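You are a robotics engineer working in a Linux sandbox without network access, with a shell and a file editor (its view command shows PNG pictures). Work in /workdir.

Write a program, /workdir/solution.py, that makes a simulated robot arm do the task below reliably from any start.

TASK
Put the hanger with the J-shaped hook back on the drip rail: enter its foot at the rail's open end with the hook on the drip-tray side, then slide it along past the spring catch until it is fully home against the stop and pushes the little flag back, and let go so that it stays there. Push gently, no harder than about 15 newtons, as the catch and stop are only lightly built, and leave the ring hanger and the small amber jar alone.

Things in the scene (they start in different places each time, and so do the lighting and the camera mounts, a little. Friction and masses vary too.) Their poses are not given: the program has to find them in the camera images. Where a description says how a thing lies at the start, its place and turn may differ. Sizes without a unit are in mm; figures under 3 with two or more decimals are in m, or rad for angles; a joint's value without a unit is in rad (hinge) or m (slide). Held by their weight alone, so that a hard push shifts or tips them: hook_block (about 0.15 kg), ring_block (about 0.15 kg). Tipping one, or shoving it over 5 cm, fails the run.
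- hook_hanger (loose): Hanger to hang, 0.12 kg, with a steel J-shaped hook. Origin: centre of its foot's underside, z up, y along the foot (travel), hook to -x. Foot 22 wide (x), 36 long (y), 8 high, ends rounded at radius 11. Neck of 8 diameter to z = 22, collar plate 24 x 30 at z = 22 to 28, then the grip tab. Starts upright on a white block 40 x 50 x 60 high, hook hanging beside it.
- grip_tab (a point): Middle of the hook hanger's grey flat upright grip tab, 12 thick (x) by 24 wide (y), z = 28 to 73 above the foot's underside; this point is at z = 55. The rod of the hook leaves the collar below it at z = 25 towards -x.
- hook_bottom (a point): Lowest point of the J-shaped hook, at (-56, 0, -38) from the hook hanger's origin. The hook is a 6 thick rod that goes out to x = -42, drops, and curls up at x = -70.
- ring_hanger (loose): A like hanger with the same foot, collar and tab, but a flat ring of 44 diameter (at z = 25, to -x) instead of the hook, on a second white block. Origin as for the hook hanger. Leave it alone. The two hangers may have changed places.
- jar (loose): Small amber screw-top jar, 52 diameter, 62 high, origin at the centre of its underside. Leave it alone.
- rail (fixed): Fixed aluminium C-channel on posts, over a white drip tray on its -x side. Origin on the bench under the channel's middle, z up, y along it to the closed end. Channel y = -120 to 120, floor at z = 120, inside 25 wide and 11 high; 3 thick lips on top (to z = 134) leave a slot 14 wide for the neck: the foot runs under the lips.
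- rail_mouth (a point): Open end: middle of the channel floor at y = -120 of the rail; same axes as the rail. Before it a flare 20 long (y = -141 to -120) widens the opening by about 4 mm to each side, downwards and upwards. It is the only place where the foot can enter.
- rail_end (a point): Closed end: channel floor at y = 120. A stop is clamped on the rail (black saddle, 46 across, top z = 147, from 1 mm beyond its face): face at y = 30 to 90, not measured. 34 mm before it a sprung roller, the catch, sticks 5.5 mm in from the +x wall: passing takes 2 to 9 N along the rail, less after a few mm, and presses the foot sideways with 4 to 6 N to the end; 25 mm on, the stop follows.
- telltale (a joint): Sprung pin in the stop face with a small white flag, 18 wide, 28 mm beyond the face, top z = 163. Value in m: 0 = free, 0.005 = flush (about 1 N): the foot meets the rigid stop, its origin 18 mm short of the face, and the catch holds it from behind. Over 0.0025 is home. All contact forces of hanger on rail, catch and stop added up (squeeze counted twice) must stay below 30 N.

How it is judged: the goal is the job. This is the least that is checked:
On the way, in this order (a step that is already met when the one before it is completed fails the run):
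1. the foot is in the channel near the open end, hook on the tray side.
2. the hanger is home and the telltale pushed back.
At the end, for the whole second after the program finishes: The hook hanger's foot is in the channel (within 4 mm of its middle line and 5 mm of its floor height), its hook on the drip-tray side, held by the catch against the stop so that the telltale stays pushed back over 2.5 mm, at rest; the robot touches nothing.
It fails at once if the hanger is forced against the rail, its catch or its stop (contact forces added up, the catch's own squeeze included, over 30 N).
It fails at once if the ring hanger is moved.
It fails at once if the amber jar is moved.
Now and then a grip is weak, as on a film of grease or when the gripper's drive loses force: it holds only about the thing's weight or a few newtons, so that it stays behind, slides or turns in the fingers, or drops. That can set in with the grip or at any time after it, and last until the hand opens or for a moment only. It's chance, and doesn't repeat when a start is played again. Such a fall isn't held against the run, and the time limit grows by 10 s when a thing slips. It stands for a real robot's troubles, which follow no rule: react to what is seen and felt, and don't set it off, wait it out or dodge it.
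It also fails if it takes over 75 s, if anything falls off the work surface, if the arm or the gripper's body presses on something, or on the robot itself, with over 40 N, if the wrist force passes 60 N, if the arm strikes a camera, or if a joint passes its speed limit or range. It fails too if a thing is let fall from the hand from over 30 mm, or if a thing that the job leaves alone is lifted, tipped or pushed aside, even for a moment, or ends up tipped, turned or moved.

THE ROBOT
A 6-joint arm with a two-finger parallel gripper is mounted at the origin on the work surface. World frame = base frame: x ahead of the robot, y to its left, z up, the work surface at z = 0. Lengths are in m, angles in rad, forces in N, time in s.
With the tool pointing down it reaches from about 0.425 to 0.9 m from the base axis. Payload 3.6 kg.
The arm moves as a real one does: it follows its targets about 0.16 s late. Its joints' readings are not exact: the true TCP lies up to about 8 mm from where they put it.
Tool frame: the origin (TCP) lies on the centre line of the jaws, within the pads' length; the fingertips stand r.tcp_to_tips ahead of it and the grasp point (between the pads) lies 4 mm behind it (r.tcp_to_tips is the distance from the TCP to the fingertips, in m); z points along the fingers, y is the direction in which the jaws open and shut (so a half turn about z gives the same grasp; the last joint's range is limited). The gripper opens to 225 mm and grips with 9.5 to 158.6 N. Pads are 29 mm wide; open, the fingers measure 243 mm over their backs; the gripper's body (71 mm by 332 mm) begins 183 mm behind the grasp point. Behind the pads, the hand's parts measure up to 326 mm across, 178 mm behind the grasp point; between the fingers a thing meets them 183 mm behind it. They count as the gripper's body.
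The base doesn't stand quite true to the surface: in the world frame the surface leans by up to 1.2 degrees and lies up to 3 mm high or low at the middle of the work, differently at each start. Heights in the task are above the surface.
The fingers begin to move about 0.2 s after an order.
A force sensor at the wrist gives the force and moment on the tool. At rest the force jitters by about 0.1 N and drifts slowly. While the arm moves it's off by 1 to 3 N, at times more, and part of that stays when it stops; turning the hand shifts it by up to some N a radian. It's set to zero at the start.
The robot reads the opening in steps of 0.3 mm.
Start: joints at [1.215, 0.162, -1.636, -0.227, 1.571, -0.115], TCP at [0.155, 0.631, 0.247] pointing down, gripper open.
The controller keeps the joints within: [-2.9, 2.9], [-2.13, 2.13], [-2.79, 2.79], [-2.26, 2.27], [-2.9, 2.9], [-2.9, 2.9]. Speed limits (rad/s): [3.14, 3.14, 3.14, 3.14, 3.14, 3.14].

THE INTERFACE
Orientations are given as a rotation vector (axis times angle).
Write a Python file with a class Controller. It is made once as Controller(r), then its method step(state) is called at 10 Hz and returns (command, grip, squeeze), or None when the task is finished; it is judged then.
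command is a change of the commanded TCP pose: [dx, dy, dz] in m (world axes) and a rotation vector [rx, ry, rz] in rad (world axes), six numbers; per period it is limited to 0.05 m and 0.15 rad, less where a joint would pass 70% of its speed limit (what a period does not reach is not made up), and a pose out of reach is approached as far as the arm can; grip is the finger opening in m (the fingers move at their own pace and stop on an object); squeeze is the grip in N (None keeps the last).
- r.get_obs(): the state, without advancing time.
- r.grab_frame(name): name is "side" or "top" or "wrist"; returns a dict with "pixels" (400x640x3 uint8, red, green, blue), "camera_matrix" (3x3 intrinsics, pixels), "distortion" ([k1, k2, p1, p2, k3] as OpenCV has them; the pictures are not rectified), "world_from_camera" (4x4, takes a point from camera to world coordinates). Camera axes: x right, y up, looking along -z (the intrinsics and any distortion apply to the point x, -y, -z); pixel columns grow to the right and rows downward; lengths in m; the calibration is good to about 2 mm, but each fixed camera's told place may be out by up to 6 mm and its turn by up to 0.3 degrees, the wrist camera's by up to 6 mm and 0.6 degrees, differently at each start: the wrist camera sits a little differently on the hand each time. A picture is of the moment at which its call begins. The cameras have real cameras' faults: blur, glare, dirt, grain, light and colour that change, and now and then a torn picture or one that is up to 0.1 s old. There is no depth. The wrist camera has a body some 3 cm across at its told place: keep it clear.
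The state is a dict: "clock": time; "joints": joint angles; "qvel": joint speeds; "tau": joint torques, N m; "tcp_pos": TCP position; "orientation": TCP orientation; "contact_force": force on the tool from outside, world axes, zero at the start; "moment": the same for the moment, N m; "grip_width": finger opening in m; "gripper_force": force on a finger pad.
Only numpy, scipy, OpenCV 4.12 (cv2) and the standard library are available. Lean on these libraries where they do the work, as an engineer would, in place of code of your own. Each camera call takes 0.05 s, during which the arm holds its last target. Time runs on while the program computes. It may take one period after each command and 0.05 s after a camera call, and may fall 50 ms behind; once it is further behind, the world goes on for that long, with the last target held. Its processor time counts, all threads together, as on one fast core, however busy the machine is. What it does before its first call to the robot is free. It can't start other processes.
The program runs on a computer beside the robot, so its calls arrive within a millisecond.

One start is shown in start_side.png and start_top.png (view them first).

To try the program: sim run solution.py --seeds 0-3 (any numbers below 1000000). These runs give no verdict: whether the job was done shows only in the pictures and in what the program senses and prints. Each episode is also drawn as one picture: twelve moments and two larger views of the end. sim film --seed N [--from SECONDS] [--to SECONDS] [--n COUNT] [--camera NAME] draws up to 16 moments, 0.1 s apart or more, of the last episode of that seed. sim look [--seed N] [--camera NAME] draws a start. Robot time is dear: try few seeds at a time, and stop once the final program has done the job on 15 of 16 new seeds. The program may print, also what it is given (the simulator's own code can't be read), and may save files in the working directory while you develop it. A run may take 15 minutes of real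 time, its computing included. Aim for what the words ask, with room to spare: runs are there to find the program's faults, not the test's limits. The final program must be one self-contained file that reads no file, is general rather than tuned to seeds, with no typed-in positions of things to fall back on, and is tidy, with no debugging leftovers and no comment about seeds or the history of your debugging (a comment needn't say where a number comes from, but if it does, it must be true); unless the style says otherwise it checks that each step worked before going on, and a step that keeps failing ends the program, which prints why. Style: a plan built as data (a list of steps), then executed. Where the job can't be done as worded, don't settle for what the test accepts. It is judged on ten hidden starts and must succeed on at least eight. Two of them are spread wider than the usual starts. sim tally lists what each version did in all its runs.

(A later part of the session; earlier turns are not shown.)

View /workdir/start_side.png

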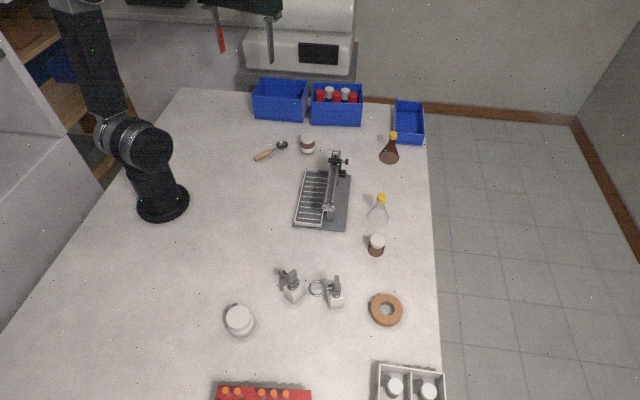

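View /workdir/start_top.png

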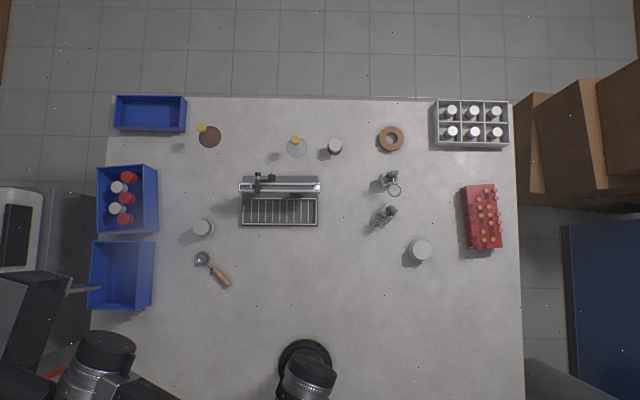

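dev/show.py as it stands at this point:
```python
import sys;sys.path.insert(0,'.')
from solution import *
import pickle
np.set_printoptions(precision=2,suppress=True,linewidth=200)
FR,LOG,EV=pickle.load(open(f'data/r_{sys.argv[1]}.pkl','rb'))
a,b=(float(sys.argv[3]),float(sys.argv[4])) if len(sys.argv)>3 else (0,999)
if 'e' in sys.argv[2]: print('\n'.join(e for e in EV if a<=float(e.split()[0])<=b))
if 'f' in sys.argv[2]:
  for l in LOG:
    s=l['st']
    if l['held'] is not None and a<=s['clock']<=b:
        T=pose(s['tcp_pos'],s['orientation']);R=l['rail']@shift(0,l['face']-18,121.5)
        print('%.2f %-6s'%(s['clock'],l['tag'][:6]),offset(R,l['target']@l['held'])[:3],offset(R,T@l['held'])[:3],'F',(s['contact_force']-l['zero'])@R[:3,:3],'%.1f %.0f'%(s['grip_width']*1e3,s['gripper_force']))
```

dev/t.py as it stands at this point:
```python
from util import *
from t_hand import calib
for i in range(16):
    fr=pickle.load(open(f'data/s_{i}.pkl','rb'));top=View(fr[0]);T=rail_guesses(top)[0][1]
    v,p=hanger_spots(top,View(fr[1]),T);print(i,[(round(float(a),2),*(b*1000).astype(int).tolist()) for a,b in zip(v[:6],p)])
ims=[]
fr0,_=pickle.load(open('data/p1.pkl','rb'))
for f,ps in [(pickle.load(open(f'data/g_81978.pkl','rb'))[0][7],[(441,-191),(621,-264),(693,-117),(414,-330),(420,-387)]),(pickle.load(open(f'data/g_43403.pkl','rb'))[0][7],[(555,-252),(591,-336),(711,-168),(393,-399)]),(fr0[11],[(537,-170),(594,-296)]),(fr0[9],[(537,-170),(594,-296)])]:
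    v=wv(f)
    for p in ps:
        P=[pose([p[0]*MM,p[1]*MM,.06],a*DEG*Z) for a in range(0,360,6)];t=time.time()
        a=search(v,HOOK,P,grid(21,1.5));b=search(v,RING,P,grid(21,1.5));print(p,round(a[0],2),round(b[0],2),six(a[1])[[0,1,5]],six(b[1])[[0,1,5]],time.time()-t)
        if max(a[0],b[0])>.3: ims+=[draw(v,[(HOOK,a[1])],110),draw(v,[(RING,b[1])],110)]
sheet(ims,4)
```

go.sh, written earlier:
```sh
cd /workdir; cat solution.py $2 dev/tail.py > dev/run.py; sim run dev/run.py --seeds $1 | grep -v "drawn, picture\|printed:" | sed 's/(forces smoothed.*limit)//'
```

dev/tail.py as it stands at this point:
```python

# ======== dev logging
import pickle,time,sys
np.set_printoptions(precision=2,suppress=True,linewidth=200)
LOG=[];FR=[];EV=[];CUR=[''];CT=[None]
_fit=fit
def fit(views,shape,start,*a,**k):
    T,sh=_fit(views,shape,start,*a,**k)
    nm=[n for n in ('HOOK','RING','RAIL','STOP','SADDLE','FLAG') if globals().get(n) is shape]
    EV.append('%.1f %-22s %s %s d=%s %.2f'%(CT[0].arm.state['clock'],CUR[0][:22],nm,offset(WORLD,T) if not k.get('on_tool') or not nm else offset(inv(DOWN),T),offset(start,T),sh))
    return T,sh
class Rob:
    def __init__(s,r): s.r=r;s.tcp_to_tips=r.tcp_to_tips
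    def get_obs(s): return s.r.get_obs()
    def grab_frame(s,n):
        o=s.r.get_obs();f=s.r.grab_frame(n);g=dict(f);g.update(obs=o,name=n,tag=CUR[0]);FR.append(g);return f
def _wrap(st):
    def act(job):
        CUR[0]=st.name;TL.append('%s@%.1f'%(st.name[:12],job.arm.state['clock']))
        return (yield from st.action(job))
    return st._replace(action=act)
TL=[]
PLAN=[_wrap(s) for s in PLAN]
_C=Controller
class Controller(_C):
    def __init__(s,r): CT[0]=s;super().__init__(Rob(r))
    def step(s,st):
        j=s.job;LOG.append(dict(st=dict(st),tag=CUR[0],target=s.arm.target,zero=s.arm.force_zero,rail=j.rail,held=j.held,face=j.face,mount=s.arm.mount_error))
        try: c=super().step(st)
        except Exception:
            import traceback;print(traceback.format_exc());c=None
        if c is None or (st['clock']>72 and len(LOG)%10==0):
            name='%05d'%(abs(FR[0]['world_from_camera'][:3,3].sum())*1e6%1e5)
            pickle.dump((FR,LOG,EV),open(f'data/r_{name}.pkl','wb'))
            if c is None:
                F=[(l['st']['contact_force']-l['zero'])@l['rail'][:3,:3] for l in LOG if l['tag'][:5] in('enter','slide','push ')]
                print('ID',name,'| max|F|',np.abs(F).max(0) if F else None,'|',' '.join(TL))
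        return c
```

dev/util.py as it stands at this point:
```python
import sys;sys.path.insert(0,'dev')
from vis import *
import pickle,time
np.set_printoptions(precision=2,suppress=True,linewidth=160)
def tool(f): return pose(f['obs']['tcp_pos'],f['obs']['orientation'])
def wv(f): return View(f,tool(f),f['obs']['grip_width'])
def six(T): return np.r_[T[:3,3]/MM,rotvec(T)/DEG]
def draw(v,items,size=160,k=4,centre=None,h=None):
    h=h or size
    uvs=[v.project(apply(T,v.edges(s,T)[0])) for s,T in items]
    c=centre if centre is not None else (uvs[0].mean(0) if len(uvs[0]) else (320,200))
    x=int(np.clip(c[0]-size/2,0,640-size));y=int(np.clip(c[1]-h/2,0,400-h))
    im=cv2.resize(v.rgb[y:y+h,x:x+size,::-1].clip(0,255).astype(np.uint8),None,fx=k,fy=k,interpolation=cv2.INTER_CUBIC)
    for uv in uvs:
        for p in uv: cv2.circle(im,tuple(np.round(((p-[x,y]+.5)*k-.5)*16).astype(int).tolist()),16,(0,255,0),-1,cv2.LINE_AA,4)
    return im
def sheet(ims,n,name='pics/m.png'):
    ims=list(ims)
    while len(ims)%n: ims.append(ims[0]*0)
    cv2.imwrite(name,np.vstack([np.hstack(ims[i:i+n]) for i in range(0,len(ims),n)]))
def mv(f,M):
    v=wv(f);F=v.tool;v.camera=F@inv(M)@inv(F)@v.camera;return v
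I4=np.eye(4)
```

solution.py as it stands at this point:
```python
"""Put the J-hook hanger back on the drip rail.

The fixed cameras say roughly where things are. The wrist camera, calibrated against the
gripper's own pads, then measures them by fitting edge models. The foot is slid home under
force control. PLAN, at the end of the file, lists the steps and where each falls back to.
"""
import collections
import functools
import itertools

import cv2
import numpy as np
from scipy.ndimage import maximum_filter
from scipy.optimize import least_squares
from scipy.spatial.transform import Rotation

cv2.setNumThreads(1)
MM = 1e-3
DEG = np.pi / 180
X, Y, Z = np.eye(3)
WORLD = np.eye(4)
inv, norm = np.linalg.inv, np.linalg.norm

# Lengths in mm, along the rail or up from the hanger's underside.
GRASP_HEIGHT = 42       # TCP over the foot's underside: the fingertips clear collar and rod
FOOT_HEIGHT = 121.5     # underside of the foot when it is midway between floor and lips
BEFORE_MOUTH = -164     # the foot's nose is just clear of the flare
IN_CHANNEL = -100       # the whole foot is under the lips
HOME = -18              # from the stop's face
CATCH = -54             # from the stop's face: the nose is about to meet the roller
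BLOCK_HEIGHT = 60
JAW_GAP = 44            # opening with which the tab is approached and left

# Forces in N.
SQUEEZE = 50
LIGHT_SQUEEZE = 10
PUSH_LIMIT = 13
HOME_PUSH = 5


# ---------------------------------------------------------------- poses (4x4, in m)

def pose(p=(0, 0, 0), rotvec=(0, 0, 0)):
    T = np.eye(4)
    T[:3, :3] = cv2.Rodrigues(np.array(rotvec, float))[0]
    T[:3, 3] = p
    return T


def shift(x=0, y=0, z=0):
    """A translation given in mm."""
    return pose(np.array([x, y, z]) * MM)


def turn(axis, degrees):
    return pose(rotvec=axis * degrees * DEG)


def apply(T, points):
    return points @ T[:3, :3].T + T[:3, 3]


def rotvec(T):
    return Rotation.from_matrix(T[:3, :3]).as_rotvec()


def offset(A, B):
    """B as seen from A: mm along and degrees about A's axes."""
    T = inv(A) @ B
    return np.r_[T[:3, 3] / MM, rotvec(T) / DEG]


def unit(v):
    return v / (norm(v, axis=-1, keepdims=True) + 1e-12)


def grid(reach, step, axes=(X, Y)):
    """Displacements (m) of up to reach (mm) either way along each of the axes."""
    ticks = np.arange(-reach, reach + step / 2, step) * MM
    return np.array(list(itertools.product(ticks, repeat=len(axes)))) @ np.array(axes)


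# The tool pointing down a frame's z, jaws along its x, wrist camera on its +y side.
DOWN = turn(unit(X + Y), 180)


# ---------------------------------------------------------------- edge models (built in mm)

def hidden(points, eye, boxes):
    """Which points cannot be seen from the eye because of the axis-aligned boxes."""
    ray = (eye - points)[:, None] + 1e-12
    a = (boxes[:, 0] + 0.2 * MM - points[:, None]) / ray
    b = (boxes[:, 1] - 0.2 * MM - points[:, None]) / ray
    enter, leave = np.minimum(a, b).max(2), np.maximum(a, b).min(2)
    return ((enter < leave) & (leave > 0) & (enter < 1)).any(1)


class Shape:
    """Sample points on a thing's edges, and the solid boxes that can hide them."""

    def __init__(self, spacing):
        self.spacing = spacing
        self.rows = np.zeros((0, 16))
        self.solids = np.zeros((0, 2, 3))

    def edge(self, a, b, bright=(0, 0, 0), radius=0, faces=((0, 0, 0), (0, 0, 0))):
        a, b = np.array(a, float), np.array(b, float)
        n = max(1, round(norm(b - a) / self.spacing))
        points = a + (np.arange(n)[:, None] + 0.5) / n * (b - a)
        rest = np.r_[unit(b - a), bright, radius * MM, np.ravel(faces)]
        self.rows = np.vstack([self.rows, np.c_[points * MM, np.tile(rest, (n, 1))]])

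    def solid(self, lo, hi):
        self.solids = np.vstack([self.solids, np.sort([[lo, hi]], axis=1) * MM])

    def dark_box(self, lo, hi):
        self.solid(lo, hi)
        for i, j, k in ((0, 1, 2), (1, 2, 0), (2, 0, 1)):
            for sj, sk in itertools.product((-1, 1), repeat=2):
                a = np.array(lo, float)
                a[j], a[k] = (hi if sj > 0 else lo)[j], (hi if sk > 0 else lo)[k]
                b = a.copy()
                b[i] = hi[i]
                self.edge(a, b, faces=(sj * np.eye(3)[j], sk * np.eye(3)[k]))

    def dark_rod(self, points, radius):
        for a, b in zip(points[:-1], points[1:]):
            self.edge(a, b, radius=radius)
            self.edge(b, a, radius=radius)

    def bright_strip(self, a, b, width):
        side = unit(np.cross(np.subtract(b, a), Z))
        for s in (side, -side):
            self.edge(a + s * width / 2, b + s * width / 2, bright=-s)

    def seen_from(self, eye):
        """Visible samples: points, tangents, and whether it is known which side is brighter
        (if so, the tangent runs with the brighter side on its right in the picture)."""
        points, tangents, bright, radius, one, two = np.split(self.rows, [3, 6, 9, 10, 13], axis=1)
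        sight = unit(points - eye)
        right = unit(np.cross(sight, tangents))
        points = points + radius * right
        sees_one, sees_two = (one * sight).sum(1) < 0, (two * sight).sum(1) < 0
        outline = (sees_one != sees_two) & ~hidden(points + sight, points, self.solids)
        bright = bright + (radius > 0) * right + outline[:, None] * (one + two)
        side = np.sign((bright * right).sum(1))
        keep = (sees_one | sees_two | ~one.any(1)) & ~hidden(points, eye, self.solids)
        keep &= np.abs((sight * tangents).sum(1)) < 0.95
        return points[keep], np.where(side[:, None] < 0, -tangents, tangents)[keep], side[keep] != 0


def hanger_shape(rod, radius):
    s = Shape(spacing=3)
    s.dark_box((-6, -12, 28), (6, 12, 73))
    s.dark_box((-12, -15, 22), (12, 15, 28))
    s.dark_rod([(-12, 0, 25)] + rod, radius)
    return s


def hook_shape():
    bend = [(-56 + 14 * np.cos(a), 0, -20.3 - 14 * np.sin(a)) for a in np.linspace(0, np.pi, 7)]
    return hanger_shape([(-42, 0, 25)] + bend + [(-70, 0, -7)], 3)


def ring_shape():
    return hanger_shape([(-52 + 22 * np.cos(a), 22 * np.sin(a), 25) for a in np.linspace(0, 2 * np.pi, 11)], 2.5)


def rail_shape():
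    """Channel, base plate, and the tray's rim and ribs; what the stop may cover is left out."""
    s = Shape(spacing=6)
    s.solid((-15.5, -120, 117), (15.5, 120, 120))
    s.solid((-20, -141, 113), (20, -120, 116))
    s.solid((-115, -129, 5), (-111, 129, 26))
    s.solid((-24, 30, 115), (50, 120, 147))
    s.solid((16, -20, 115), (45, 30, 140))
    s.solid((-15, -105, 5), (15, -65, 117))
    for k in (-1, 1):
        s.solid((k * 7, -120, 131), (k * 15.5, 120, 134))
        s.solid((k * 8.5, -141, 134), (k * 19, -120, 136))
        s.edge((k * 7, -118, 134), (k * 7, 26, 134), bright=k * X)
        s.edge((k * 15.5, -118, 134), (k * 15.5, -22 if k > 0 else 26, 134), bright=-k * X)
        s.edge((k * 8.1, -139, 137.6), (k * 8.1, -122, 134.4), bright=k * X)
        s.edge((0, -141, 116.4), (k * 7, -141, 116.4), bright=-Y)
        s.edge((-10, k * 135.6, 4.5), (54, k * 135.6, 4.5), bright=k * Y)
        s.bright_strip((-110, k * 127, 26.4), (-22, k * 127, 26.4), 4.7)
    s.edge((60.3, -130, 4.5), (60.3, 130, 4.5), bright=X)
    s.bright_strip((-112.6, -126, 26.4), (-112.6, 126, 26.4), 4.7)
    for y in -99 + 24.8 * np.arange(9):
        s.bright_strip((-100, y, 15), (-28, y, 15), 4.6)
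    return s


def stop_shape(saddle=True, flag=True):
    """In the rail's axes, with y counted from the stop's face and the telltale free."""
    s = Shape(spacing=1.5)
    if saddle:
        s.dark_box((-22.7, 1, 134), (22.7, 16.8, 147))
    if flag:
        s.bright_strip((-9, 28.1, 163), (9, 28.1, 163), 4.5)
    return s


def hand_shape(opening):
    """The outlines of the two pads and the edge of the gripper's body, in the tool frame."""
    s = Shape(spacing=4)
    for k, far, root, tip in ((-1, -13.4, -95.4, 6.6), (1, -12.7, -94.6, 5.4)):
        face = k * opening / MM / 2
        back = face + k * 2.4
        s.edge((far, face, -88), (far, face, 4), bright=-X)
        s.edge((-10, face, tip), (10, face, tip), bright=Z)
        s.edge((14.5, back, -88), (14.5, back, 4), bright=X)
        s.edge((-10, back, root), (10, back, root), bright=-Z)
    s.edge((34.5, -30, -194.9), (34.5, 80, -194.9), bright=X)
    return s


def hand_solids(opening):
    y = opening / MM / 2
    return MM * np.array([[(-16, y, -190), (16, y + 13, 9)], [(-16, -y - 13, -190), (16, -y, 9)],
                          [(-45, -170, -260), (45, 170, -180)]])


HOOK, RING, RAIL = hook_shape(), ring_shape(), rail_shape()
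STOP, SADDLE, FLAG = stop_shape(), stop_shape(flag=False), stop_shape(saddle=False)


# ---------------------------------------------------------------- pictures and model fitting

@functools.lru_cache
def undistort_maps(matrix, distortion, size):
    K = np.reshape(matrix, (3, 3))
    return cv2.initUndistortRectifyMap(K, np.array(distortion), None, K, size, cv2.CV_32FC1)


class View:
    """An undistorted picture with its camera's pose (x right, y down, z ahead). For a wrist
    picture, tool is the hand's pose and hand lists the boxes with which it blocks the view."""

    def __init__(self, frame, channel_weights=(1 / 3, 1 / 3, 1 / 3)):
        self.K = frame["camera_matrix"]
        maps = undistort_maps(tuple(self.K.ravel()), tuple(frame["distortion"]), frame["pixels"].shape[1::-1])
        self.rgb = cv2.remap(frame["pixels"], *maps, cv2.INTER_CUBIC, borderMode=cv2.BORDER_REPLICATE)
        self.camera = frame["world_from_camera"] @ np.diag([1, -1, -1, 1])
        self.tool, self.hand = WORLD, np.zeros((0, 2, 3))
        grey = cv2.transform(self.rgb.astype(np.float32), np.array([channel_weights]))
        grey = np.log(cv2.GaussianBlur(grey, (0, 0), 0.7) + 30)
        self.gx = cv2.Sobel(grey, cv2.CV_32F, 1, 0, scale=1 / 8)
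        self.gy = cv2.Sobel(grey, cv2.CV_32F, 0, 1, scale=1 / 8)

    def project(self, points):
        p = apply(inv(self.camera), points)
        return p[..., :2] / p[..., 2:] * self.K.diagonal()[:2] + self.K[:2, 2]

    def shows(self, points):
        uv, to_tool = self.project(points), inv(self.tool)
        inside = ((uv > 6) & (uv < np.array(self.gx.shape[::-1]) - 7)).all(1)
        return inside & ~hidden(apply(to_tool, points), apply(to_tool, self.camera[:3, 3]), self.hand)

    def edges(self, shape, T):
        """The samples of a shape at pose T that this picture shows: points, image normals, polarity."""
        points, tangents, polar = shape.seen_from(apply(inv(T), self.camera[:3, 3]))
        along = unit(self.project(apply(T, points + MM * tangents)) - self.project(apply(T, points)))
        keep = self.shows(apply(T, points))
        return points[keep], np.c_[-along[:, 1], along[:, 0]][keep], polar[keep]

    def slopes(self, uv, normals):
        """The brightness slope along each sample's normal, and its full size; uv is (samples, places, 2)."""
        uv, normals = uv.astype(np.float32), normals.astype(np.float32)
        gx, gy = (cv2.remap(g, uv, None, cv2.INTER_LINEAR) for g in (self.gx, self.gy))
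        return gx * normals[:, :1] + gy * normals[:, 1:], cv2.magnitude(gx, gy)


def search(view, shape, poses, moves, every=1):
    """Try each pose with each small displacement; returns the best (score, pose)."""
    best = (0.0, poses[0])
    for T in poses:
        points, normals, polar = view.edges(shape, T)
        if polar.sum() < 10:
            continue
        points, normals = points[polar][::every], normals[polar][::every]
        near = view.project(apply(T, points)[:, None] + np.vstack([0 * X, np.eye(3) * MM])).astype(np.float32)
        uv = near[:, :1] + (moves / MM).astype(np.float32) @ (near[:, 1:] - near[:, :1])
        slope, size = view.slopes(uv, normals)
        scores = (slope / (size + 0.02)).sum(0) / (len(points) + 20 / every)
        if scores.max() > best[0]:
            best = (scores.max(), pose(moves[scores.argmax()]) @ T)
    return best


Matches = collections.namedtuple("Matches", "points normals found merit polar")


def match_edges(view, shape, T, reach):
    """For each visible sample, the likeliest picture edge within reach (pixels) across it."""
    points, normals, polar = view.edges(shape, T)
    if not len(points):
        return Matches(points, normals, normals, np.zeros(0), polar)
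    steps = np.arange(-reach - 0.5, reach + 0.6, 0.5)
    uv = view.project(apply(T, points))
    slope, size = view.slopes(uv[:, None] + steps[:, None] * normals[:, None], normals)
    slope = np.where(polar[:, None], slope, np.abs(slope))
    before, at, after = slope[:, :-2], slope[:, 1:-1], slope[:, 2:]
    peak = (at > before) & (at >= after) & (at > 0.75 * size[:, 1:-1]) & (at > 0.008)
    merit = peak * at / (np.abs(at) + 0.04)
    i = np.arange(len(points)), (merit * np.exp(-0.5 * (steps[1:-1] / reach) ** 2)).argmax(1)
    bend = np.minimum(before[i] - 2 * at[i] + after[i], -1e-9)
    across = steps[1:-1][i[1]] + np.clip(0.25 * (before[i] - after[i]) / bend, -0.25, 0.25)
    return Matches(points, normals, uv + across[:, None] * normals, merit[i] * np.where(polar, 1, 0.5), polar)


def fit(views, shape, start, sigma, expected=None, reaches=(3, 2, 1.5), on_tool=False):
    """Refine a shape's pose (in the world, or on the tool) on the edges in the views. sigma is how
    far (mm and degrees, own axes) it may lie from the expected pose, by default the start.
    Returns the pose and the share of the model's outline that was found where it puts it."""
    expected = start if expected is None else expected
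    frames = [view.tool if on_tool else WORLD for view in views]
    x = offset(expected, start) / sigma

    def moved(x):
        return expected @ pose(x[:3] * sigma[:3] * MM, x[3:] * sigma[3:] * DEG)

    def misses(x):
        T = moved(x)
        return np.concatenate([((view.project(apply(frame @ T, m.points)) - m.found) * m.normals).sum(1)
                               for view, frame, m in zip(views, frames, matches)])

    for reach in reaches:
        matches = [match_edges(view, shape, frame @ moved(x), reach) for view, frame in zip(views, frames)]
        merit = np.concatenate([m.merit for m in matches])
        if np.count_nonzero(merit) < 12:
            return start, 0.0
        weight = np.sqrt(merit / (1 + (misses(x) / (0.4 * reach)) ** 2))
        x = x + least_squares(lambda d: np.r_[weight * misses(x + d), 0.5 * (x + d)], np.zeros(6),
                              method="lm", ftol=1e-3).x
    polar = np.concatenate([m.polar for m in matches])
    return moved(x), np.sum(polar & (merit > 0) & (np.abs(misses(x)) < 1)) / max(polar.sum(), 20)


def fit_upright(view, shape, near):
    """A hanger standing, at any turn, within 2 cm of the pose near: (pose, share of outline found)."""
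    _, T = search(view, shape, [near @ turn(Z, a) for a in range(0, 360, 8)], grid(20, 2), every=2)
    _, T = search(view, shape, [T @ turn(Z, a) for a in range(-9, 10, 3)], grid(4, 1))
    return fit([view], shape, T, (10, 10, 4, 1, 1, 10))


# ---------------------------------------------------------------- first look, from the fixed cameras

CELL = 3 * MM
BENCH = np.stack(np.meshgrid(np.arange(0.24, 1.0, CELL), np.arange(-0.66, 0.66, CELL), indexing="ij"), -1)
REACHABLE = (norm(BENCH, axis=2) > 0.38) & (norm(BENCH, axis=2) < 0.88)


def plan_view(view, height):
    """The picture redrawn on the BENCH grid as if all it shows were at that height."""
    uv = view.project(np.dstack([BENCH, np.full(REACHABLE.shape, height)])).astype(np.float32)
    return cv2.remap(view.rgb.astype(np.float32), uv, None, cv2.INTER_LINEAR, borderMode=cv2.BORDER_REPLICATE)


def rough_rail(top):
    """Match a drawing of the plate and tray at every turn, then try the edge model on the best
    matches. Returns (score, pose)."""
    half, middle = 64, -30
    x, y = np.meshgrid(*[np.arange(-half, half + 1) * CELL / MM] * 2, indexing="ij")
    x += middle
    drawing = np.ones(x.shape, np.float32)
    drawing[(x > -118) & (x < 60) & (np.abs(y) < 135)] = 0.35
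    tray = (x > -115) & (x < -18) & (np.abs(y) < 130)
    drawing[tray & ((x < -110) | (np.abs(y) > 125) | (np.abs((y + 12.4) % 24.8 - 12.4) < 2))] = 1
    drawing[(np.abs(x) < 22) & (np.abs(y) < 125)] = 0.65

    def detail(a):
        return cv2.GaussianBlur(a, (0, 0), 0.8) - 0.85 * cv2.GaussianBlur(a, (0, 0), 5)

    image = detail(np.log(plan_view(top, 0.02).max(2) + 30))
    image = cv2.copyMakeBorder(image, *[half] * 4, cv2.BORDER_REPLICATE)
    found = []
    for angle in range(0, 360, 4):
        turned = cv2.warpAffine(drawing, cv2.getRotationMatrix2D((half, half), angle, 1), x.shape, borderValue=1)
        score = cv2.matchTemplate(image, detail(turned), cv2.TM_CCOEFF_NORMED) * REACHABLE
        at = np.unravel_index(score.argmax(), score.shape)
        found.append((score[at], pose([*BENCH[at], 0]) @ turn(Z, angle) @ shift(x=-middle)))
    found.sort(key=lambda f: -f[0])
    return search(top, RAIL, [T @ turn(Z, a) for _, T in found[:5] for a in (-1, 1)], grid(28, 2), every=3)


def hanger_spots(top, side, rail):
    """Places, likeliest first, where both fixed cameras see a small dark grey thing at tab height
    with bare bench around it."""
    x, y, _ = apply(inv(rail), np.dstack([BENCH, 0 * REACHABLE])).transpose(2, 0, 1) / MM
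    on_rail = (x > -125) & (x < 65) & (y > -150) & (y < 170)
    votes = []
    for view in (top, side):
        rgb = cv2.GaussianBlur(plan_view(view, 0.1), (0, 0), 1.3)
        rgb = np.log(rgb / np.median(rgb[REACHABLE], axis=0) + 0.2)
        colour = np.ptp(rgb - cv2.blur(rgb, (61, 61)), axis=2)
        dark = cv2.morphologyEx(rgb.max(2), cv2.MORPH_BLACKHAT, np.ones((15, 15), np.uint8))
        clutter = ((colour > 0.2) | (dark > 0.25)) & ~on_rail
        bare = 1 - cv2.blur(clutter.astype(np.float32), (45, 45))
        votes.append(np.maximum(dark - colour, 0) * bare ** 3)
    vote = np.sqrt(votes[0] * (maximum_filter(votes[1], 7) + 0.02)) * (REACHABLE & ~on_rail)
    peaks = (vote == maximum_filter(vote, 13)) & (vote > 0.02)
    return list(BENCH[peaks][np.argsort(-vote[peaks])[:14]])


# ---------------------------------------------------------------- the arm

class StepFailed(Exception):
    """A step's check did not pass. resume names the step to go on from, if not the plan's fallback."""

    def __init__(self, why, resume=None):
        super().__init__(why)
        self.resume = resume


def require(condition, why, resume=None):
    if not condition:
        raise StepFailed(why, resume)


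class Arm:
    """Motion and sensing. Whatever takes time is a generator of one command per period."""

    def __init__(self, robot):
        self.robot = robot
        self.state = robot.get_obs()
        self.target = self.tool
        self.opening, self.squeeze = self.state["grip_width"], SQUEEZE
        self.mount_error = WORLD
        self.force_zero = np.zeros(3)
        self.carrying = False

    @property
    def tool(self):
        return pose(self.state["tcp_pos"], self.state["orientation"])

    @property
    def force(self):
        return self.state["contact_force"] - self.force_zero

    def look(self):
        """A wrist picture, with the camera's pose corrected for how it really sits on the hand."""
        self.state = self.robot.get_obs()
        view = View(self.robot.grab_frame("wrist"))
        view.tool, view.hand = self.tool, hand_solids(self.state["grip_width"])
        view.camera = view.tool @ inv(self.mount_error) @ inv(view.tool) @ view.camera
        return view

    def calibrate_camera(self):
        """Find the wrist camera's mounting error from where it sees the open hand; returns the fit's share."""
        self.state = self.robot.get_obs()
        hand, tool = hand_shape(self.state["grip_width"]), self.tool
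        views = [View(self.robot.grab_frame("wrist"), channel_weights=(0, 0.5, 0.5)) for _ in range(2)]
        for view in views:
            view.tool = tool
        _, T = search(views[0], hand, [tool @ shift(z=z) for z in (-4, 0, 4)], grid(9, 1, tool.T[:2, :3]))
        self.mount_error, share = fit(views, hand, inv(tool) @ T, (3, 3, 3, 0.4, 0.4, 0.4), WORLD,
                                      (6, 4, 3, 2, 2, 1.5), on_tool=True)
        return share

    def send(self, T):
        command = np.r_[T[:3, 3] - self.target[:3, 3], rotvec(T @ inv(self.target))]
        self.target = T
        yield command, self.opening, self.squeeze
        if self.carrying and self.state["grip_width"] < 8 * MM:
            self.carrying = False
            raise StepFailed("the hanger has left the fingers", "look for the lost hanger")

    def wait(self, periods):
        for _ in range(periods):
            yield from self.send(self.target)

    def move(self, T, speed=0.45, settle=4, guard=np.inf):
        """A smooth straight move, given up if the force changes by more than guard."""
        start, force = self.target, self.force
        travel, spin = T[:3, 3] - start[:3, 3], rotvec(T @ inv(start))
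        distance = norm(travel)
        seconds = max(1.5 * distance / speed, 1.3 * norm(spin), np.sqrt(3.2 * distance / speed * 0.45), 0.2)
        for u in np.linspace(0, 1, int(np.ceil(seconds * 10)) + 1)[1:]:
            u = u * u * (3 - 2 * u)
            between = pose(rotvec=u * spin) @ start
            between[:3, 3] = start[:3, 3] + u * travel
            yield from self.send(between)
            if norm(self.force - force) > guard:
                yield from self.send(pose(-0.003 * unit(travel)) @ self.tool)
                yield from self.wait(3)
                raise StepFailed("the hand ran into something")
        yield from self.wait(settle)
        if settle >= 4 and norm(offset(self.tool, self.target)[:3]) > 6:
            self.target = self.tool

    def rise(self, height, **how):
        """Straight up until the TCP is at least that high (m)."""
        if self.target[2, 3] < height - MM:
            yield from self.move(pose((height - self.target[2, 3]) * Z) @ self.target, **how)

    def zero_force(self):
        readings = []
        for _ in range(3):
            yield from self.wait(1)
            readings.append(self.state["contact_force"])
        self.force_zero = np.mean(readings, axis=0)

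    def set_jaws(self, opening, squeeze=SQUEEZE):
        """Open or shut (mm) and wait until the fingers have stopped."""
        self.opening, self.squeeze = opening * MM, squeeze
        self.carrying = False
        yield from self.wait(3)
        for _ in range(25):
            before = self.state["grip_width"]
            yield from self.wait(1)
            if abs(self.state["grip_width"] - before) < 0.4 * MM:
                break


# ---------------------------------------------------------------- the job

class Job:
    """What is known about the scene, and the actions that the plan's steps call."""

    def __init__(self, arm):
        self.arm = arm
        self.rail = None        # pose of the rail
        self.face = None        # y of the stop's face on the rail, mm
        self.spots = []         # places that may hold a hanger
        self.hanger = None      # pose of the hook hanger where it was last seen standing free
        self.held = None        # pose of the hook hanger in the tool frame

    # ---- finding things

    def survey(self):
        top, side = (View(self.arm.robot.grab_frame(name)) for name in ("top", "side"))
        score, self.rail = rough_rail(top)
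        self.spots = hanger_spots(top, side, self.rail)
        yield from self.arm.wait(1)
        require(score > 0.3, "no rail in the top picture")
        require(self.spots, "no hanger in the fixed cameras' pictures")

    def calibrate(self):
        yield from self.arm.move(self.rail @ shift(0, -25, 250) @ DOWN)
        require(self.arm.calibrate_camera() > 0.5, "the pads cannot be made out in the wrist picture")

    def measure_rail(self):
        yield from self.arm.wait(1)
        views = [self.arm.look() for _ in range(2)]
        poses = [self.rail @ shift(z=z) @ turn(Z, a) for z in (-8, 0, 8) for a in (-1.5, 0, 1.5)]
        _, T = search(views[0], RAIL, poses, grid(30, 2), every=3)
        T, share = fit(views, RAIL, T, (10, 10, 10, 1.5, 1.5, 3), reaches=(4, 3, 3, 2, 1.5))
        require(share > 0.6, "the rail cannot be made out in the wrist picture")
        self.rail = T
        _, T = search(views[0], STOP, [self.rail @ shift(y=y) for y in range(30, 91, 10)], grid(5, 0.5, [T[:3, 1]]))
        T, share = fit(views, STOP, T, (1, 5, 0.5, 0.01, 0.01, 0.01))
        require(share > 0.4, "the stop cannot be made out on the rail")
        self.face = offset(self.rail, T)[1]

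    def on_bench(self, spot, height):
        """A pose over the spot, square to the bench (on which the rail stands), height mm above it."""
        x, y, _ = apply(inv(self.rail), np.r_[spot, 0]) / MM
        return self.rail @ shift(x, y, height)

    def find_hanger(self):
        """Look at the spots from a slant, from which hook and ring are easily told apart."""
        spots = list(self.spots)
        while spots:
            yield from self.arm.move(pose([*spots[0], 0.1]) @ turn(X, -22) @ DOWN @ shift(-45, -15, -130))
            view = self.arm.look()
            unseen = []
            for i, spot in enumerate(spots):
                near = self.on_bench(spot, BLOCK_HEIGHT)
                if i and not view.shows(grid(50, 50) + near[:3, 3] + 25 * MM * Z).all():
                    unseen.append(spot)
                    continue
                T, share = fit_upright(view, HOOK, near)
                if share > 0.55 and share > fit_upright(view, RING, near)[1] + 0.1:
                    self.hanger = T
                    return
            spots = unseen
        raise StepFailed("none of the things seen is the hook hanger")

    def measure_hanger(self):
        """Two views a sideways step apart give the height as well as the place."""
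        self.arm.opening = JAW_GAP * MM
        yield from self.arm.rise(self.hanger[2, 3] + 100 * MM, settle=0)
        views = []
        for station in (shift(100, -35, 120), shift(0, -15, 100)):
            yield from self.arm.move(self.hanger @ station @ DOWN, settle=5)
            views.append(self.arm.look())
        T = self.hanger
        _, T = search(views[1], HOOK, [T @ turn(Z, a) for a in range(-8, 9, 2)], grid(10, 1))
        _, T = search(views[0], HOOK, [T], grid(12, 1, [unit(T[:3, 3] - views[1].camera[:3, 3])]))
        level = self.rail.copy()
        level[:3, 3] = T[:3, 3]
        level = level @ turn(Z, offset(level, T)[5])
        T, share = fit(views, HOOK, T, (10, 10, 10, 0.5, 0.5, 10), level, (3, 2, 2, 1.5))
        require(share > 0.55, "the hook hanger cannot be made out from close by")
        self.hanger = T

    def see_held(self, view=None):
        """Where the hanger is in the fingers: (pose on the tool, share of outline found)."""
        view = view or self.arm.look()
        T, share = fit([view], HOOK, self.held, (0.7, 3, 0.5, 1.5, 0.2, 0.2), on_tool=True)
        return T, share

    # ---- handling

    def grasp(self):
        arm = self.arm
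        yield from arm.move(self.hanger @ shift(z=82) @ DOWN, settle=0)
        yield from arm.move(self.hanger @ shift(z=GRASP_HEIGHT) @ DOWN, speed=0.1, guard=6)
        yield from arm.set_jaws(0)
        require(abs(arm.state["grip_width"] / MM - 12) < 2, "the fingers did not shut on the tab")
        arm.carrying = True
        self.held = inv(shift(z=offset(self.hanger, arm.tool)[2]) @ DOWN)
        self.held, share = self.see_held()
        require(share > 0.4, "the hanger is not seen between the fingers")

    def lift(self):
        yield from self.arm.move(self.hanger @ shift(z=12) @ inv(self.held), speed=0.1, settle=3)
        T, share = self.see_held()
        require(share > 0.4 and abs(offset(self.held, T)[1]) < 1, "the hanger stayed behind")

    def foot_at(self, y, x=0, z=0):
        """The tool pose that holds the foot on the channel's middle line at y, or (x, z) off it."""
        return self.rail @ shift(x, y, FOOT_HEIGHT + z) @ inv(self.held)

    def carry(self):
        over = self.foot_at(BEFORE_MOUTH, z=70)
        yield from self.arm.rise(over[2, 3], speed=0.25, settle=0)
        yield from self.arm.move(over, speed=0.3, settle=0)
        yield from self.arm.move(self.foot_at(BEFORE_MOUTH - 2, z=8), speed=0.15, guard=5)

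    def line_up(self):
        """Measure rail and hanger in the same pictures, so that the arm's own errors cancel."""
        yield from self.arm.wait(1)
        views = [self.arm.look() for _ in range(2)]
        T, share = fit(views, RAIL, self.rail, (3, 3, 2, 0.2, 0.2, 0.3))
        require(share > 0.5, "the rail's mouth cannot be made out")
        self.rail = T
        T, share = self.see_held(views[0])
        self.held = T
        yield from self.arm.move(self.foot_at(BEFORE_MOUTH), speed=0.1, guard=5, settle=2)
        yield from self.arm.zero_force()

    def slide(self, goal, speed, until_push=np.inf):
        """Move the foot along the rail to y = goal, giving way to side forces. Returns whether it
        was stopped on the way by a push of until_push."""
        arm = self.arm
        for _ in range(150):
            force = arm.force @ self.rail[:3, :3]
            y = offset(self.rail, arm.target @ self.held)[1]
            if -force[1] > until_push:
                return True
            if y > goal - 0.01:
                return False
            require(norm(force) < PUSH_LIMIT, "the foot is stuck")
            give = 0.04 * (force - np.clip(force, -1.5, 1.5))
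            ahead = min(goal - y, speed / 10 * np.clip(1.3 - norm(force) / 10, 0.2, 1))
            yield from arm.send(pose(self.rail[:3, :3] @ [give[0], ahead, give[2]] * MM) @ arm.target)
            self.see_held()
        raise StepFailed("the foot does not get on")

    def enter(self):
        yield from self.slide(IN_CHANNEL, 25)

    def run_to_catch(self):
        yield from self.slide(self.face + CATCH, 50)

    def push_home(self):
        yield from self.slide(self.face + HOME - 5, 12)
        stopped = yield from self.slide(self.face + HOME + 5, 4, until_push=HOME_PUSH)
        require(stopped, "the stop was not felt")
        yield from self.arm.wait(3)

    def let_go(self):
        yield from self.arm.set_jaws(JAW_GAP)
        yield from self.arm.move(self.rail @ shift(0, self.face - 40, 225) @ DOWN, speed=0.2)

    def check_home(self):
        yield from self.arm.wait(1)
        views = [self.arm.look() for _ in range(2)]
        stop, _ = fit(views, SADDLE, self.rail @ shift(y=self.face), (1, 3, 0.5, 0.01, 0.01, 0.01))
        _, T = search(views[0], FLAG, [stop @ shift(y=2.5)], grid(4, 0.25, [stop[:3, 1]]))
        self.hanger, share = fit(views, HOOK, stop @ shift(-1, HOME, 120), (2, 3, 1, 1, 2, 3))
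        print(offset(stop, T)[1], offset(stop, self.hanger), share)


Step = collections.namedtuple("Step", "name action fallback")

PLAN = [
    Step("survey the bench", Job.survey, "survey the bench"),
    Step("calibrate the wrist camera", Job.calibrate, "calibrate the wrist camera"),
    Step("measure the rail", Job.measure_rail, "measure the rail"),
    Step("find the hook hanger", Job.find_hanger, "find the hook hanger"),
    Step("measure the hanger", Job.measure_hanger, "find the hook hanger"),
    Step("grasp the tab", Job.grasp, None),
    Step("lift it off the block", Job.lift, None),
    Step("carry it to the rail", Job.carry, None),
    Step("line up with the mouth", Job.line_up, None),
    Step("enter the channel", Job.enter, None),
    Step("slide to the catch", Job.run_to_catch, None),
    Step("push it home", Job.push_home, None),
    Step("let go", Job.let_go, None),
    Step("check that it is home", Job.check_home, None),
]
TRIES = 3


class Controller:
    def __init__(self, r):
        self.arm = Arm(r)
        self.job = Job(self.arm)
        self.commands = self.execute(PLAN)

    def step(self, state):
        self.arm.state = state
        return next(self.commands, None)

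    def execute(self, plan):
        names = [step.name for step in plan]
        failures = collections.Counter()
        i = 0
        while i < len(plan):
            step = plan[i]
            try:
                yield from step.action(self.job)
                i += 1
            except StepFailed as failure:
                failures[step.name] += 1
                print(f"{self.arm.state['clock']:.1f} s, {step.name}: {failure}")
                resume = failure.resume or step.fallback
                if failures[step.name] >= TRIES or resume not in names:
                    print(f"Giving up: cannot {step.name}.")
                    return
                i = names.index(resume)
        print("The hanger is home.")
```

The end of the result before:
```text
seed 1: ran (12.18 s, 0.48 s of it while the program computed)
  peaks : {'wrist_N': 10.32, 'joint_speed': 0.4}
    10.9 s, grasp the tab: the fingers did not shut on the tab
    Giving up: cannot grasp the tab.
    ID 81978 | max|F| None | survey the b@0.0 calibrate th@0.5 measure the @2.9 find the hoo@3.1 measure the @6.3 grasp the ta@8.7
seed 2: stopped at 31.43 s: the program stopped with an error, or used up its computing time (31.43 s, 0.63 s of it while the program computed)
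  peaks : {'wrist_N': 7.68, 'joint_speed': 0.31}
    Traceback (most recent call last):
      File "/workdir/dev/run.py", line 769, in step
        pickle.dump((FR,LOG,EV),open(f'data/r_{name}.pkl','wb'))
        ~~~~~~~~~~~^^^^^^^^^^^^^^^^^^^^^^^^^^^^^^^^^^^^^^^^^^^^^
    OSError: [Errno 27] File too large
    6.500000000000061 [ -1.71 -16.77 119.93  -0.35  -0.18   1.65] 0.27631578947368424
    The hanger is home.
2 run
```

```bash
cd /workdir; ls -la data/r_*; python3 - <<'E'
s=open('dev/tail.py').read()
s=s.replace("pickle.dump((FR,LOG,EV),open(f'data/r_{name}.pkl','wb'))","pickle.dump((len(FR),LOG,EV),open(f'data/r_{name}.pkl','wb'))\n            for k in range(0,len(FR) if c is None else 0,30): pickle.dump(FR[k:k+30],open(f'data/f_{name}_{k}.pkl','wb'))")
open('dev/tail.py','w').write(s)
E
python3 dev/show.py 81978 ef; df -h . | tail -1
```

```text
-rw-r--r-- 1 agent agent 67108864 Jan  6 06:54 data/r_62644.pkl
-rw-r--r-- 1 agent agent  7758886 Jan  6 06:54 data/r_81978.pkl
2.9 calibrate the wrist ca [] [-1.33 -3.01 -1.8   0.24 -0.11 -0.18] d=[ 0.67 -1.01 -1.8   0.24 -0.11 -0.18] 0.98
3.1 measure the rail       ['RAIL'] [468.99 169.01  -2.7    0.21   1.31  15.92] d=[-0.89 -0.01 -2.7   0.4   1.27 -0.58] 0.99
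3.1 measure the rail       ['STOP'] [456.07 214.71  -2.23   0.21   1.31  15.92] d=[ 0.11 -0.01  0.15  0.    0.   -0.  ] 0.75
4.9 find the hook hanger   ['HOOK'] [ 432.83 -171.32   62.37    0.17    0.32   37.25] d=[ 1.94  1.94  4.64 -0.57 -0.8   0.33] 0.41
4.9 find the hook hanger   ['HOOK'] [ 432.78 -171.35   62.44    0.21    0.36   37.29] d=[ 1.88  1.95  4.49 -0.51 -0.77  0.37] 0.43
4.9 find the hook hanger   ['HOOK'] [ 365.29 -180.35   57.25    1.92    0.21  140.3 ] d=[-0.8   1.05 -2.23 -0.17 -0.29 -0.61] 0.22
6.3 find the hook hanger   ['HOOK'] [ 633.99 -268.95   48.74    0.29    1.62   12.7 ] d=[-0.79 -2.82 -4.66  0.14  0.29 -0.22] 0.86
6.3 find the hook hanger   ['RING'] [ 633.75 -254.38   52.12   -1.93    0.88 -135.29] d=[ 0.57 -0.09 -1.28 -0.27 -0.21 -2.23] 0.22
8.7 measure the hanger     ['HOOK'] [ 634.5  -268.81   40.98    0.62    1.68   12.55] d=[-0.02  0.05  2.04  0.34  0.02 -0.15] 0.58
/dev/vda        252G  2.1G   80G   3% /
```

```bash
cd /workdir; rm data/r_62644.pkl; cat > dev/u2.py <<'E'
import sys;sys.path.insert(0,'.')
from solution import *
import pickle,time,glob
np.set_printoptions(precision=2,suppress=True,linewidth=200)
def load(n):
    FR,LOG,EV=pickle.load(open(f'data/r_{n}.pkl','rb'))
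    if isinstance(FR,int): FR=sum((pickle.load(open(f'data/f_{n}_{k}.pkl','rb')) for k in range(0,FR,30)),[])
    return FR,LOG,EV
def mv(f,M):
    v=View(f);o=f['obs'];F=v.tool=pose(o['tcp_pos'],o['orientation']);v.hand=hand_solids(o['grip_width']);v.camera=F@inv(M)@inv(F)@v.camera;return v
def P(s): return pose(np.array(s[:3])*MM,np.array(s[3:])*DEG)
def draw(v,items,size=120,k=4,centre=None,h=None):
    h=h or size
    uvs=[v.project(apply(T,v.edges(s,T)[0])) for s,T in items]
    c=centre if centre is not None else (uvs[0].mean(0) if len(uvs[0]) else (320,200))
    x=int(np.clip(c[0]-size/2,0,640-size));y=int(np.clip(c[1]-h/2,0,400-h))
    im=cv2.resize(v.rgb[y:y+h,x:x+size,::-1],None,fx=k,fy=k,interpolation=cv2.INTER_CUBIC)
    for uv,(s,T) in zip(uvs,items):
        for p,pol in zip(uv,v.edges(s,T)[2]): cv2.circle(im,tuple(np.round(((p-[x,y]+.5)*k-.5)*16).astype(int).tolist()),14,(0,255,0) if pol else (255,128,0),-1,cv2.LINE_AA,4)
    return im
def sheet(ims,n,name='pics/m.png'):
    ims=list(ims)
    while len(ims)%n: ims.append(ims[0]*0)
    cv2.imwrite(name,np.vstack([np.hstack(ims[i:i+n]) for i in range(0,len(ims),n)]))
E
cat > dev/t.py <<'E'
from u2 import *
FR,LOG,EV=load(81978);M=LOG[-1]['mount'];print([f['tag'] for f in FR])
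vs=[mv(f,M) for f in FR[-3:]]
A=P([633.99,-268.95,48.74,0.29,1.62,12.7]);B=P([634.5,-268.81,40.98,0.62,1.68,12.55])
C,sh=fit(vs[1:],HOOK,A,(10,10,10,.5,.5,10));print(offset(WORLD,C),sh)
sheet([draw(v,[(HOOK,T)]) for T in (A,B) for v in vs],3)
for l in LOG[-25:]: print(l['st']['clock'],l['st']['tcp_pos']*1e3,l['st']['grip_width'],l['st']['contact_force'])
E
python3 dev/t.py
```

View /workdir/pics/m.png

```text
['survey the bench', 'survey the bench', 'calibrate the wrist camera', 'calibrate the wrist camera', 'measure the rail', 'measure the rail', 'find the hook hanger', 'find the hook hanger', 'measure the hanger', 'measure the hanger']
[ 635.35 -266.83   51.9     0.51    0.52   12.98] 0.635
8.4333 [ 642.41 -283.2   147.26] 0.044044 [-0.56  0.54 -0.12]
8.5333 [ 641.27 -283.05  147.77] 0.044044 [-0.08  0.33  0.33]
8.6333 [ 640.9  -282.93  148.29] 0.044044 [0.04 0.46 0.4 ]
8.7333 [ 640.77 -282.86  148.67] 0.044044 [0.38 0.33 0.1 ]
8.8833 [ 640.65 -282.87  148.78] 0.044044 [0.3  0.06 1.13]
8.9833 [ 639.97 -282.45  146.69] 0.044044 [0.58 0.1  1.13]
9.0833 [ 638.55 -280.93  141.92] 0.044044 [ 0.18 -0.93  0.44]
9.1833 [ 637.71 -276.99  135.8 ] 0.044044 [0.34 0.65 0.75]
9.2833 [ 636.76 -273.25  129.17] 0.044044 [ 0.27  1.23 -0.56]
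9.3833 [ 636.52 -271.46  124.75] 0.044044 [-0.26  0.43  0.39]
9.4833 [ 636.79 -270.5   120.24] 0.044044 [0.36 0.63 0.79]
9.5833 [ 636.76 -269.84  114.09] 0.044044 [0.09 0.77 1.12]
9.6833 [ 636.54 -269.43  106.86] 0.044044 [0.46 0.17 0.39]
9.7833 [ 636.26 -269.15   99.39] 0.044044 [ 0.28 -0.04  0.4 ]
9.8833 [ 636.05 -268.95   92.64] 0.044044 [ 0.27  0.22 -0.15]
9.9833 [ 635.91 -268.88   87.52] 0.044044 [0.28 1.08 0.03]
10.0833 [ 635.77 -268.8    84.57] 0.044044 [0.2  0.49 0.99]
10.1833 [ 636.17 -269.03   84.12] 0.044044 [-0.8   0.42  4.67]
10.2833 [ 636.23 -269.08   84.05] 0.044044 [-1.03  0.25  4.98]
10.3833 [ 636.21 -269.04   83.98] 0.044044 [-1.12  0.24  5.58]
10.4833 [ 636.23 -269.06   83.98] 0.044044 [-1.29  0.31  5.68]
10.5833 [ 636.23 -269.07   83.99] 0.044044 [-1.14  0.16  5.61]
10.6833 [ 636.21 -269.07   83.98] 0.035750000000000004 [-2.19 -1.11  5.99]
10.7833 [ 636.44 -268.97   84.08] 0.032318 [0.72 0.05 4.56]
10.8833 [ 636.43 -268.98   84.07] 0.032318 [ 0.87 -0.1   4.85]
```

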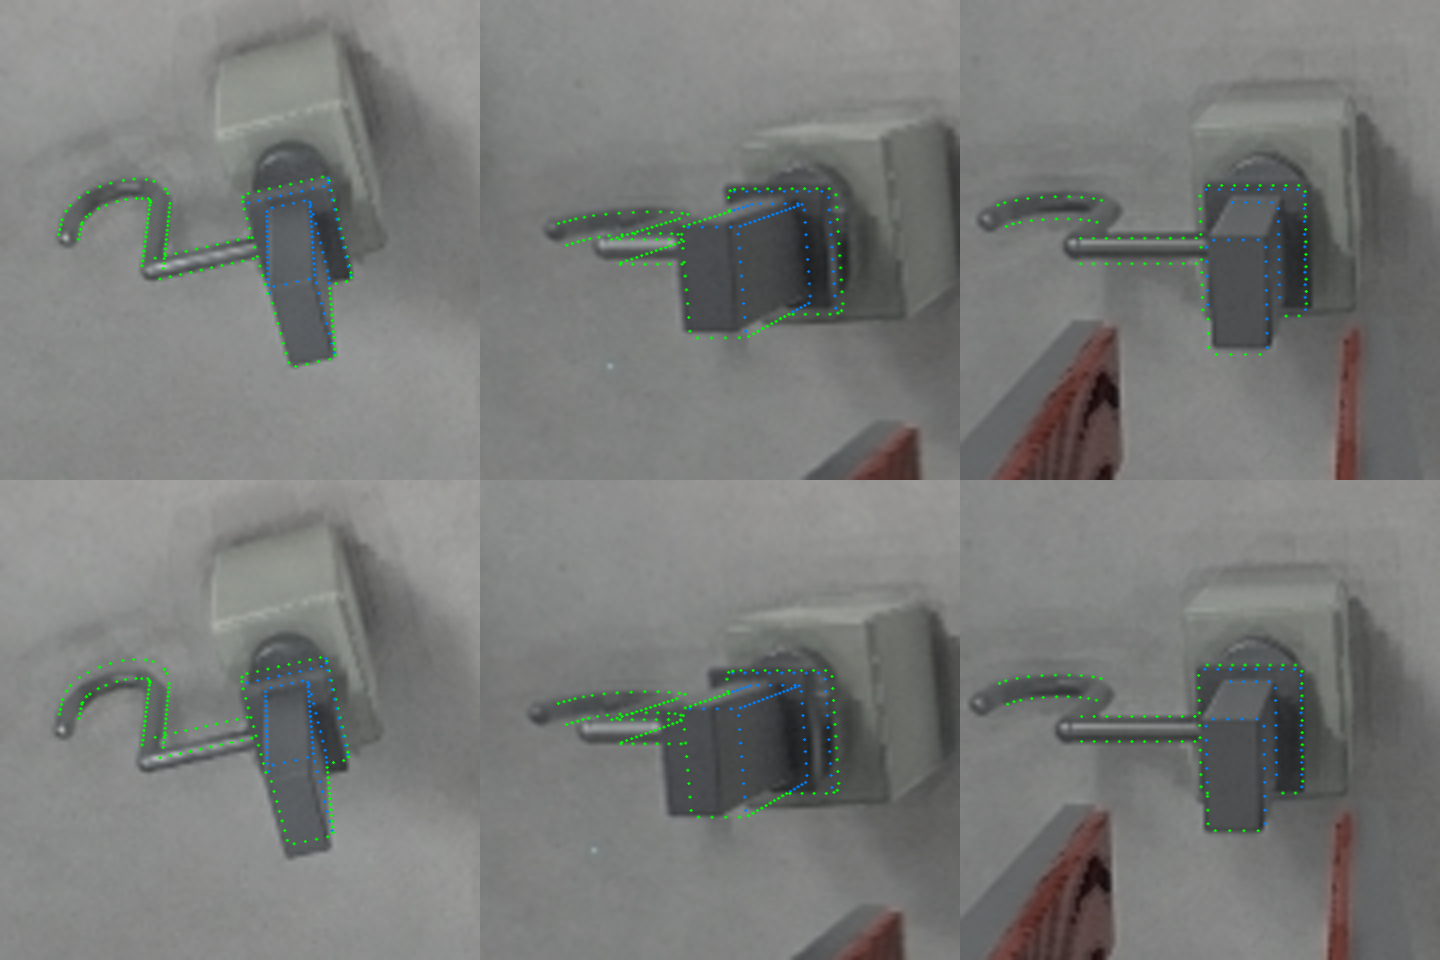

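```bash
cd /workdir; python3 - <<'E'
s=open('solution.py').read()
def rep(a,b,n=1):
    global s
    assert s.count(a)>=1,a
    s=s.replace(a,b)
rep('''        keep &= np.abs((sight * tangents).sum(1)) < 0.95
''','''        foreshortening = norm(np.cross(sight, tangents), axis=1)
        keep &= foreshortening > np.maximum(np.arange(len(points)) * 0.618 % 1, 0.15)  # even spacing in the picture
''')
rep('''    s.dark_box((-12, -15, 22), (12, 15, 28))
''','''    s.dark_box((-12, -15, 22), (12, 15, 28))
    s.solid((-10, -17, 0), (10, 17, 8))
''')
i=s.index('def search(');j=s.index('Matches = ')
s=s[:i]+'''def search(views, shape, poses, moves, every=1):
    """Try each pose with each small displacement; returns the best (score, pose)."""
    best = (0.0, poses[0])
    for T in poses:
        scores = np.zeros(len(moves))
        for view in views:
            points, normals, polar = view.edges(shape, T)
            if polar.any():
                points, normals = apply(T, points[polar][::every]), normals[polar][::every]
                near = view.project(points[:, None] + np.vstack([0 * X, np.eye(3) * MM])).astype(np.float32)
                uv = near[:, :1] + (moves / MM).astype(np.float32) @ (near[:, 1:] - near[:, :1])
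                slope, size = view.slopes(uv, normals)
                scores += (slope / (size + 0.02)).sum(0) / (len(points) + 20 / every) / len(views)
        if scores.max() > best[0]:
            best = (scores.max(), pose(moves[scores.argmax()]) @ T)
    return best


'''+s[j:]
rep("search(views[0], hand","search(views, hand");rep("search(views[0], RAIL","search(views, RAIL");rep("search(views[0], STOP","search(views, STOP");rep("search(views[0], FLAG","search(views, FLAG")
rep("search(view, shape, [","search([view], shape, [");rep("search(top,","search([top],")
rep("grid(20, 2), every=2)","grid(20, 2))")
rep("return fit([view], shape, T, (10, 10, 4, 1, 1, 10))","return fit([view], shape, T, (10, 10, 2, 0.5, 0.5, 10))")
i=s.index('    def measure_hanger');j=s.index('    def see_held')
s=s[:i]+'''    def measure_hanger(self):
        """Two views a diagonal step apart give the height as well as the place."""
        self.arm.opening = JAW_GAP * MM
        yield from self.arm.rise(self.hanger[2, 3] + 100 * MM, settle=0)
        aside = max((self.hanger @ shift(x - 24, -70, 110) for x in (-70, 90)), key=lambda T: norm(T[:2, 3]))
        views = []
        for station in (aside, self.hanger @ shift(z=95)):
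            yield from self.arm.move(station @ DOWN, settle=5)
            views.append(self.arm.look())
        near = self.on_bench(self.hanger[:2, 3], BLOCK_HEIGHT) @ turn(Z, offset(self.rail, self.hanger)[5])
        _, T = search(views, HOOK, [near @ turn(Z, a) for a in range(-6, 7, 2)], grid(9, 1.5, (X, Y, Z)))
        T, share = fit(views, HOOK, T, (10, 10, 5, 0.5, 0.5, 10), near, (3, 2, 2, 1.5))
        require(share > 0.6, "the hook hanger cannot be made out from close by")
        self.hanger = T

'''+s[j:]
rep('''x, y, _ = apply(inv(self.rail), np.r_[spot, 0]) / MM''','''x, y, _ = apply(inv(self.rail), np.r_[spot, height * MM]) / MM''')
open('solution.py','w').write(s)
E
bash dev/go.sh 1-2
```

```text
seed 1: ran (28.72 s, 0.92 s of it while the program computed)
  peaks : {'wrist_N': 13.86, 'joint_speed': 0.4}
    27.4 s, push it home: the foot is stuck
    Giving up: cannot push it home.
    ID 81978 | max|F| [12.22  4.92  3.5 ] | survey the b@0.0 calibrate th@0.6 measure the @3.0 find the hoo@3.2 measure the @6.6 grasp the ta@9.2 lift it off @11.2 carry it to @12.1 line up with@15.8 enter the ch@16.9 slide to the@20.8 push it home@23.6
seed 2: ran (33.25 s, 0.65 s of it while the program computed)
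  peaks : {'wrist_N': 9.87, 'joint_speed': 0.28}
    6.500000000000005 [ -2.32 -16.32 120.33   0.08   0.44   2.41] 0.23493975903614459
    The hanger is home.
    ID 62644 | max|F| [5.34 9.95 4.93] | survey the b@0.0 calibrate th@0.6 measure the @3.3 find the hoo@3.5 measure the @5.2 grasp the ta@7.8 lift it off @9.8 carry it to @10.7 line up with@14.0 enter the ch@15.1 slide to the@18.9 push it home@22.2 let go@29.9 check that i@31.8
2 run
```

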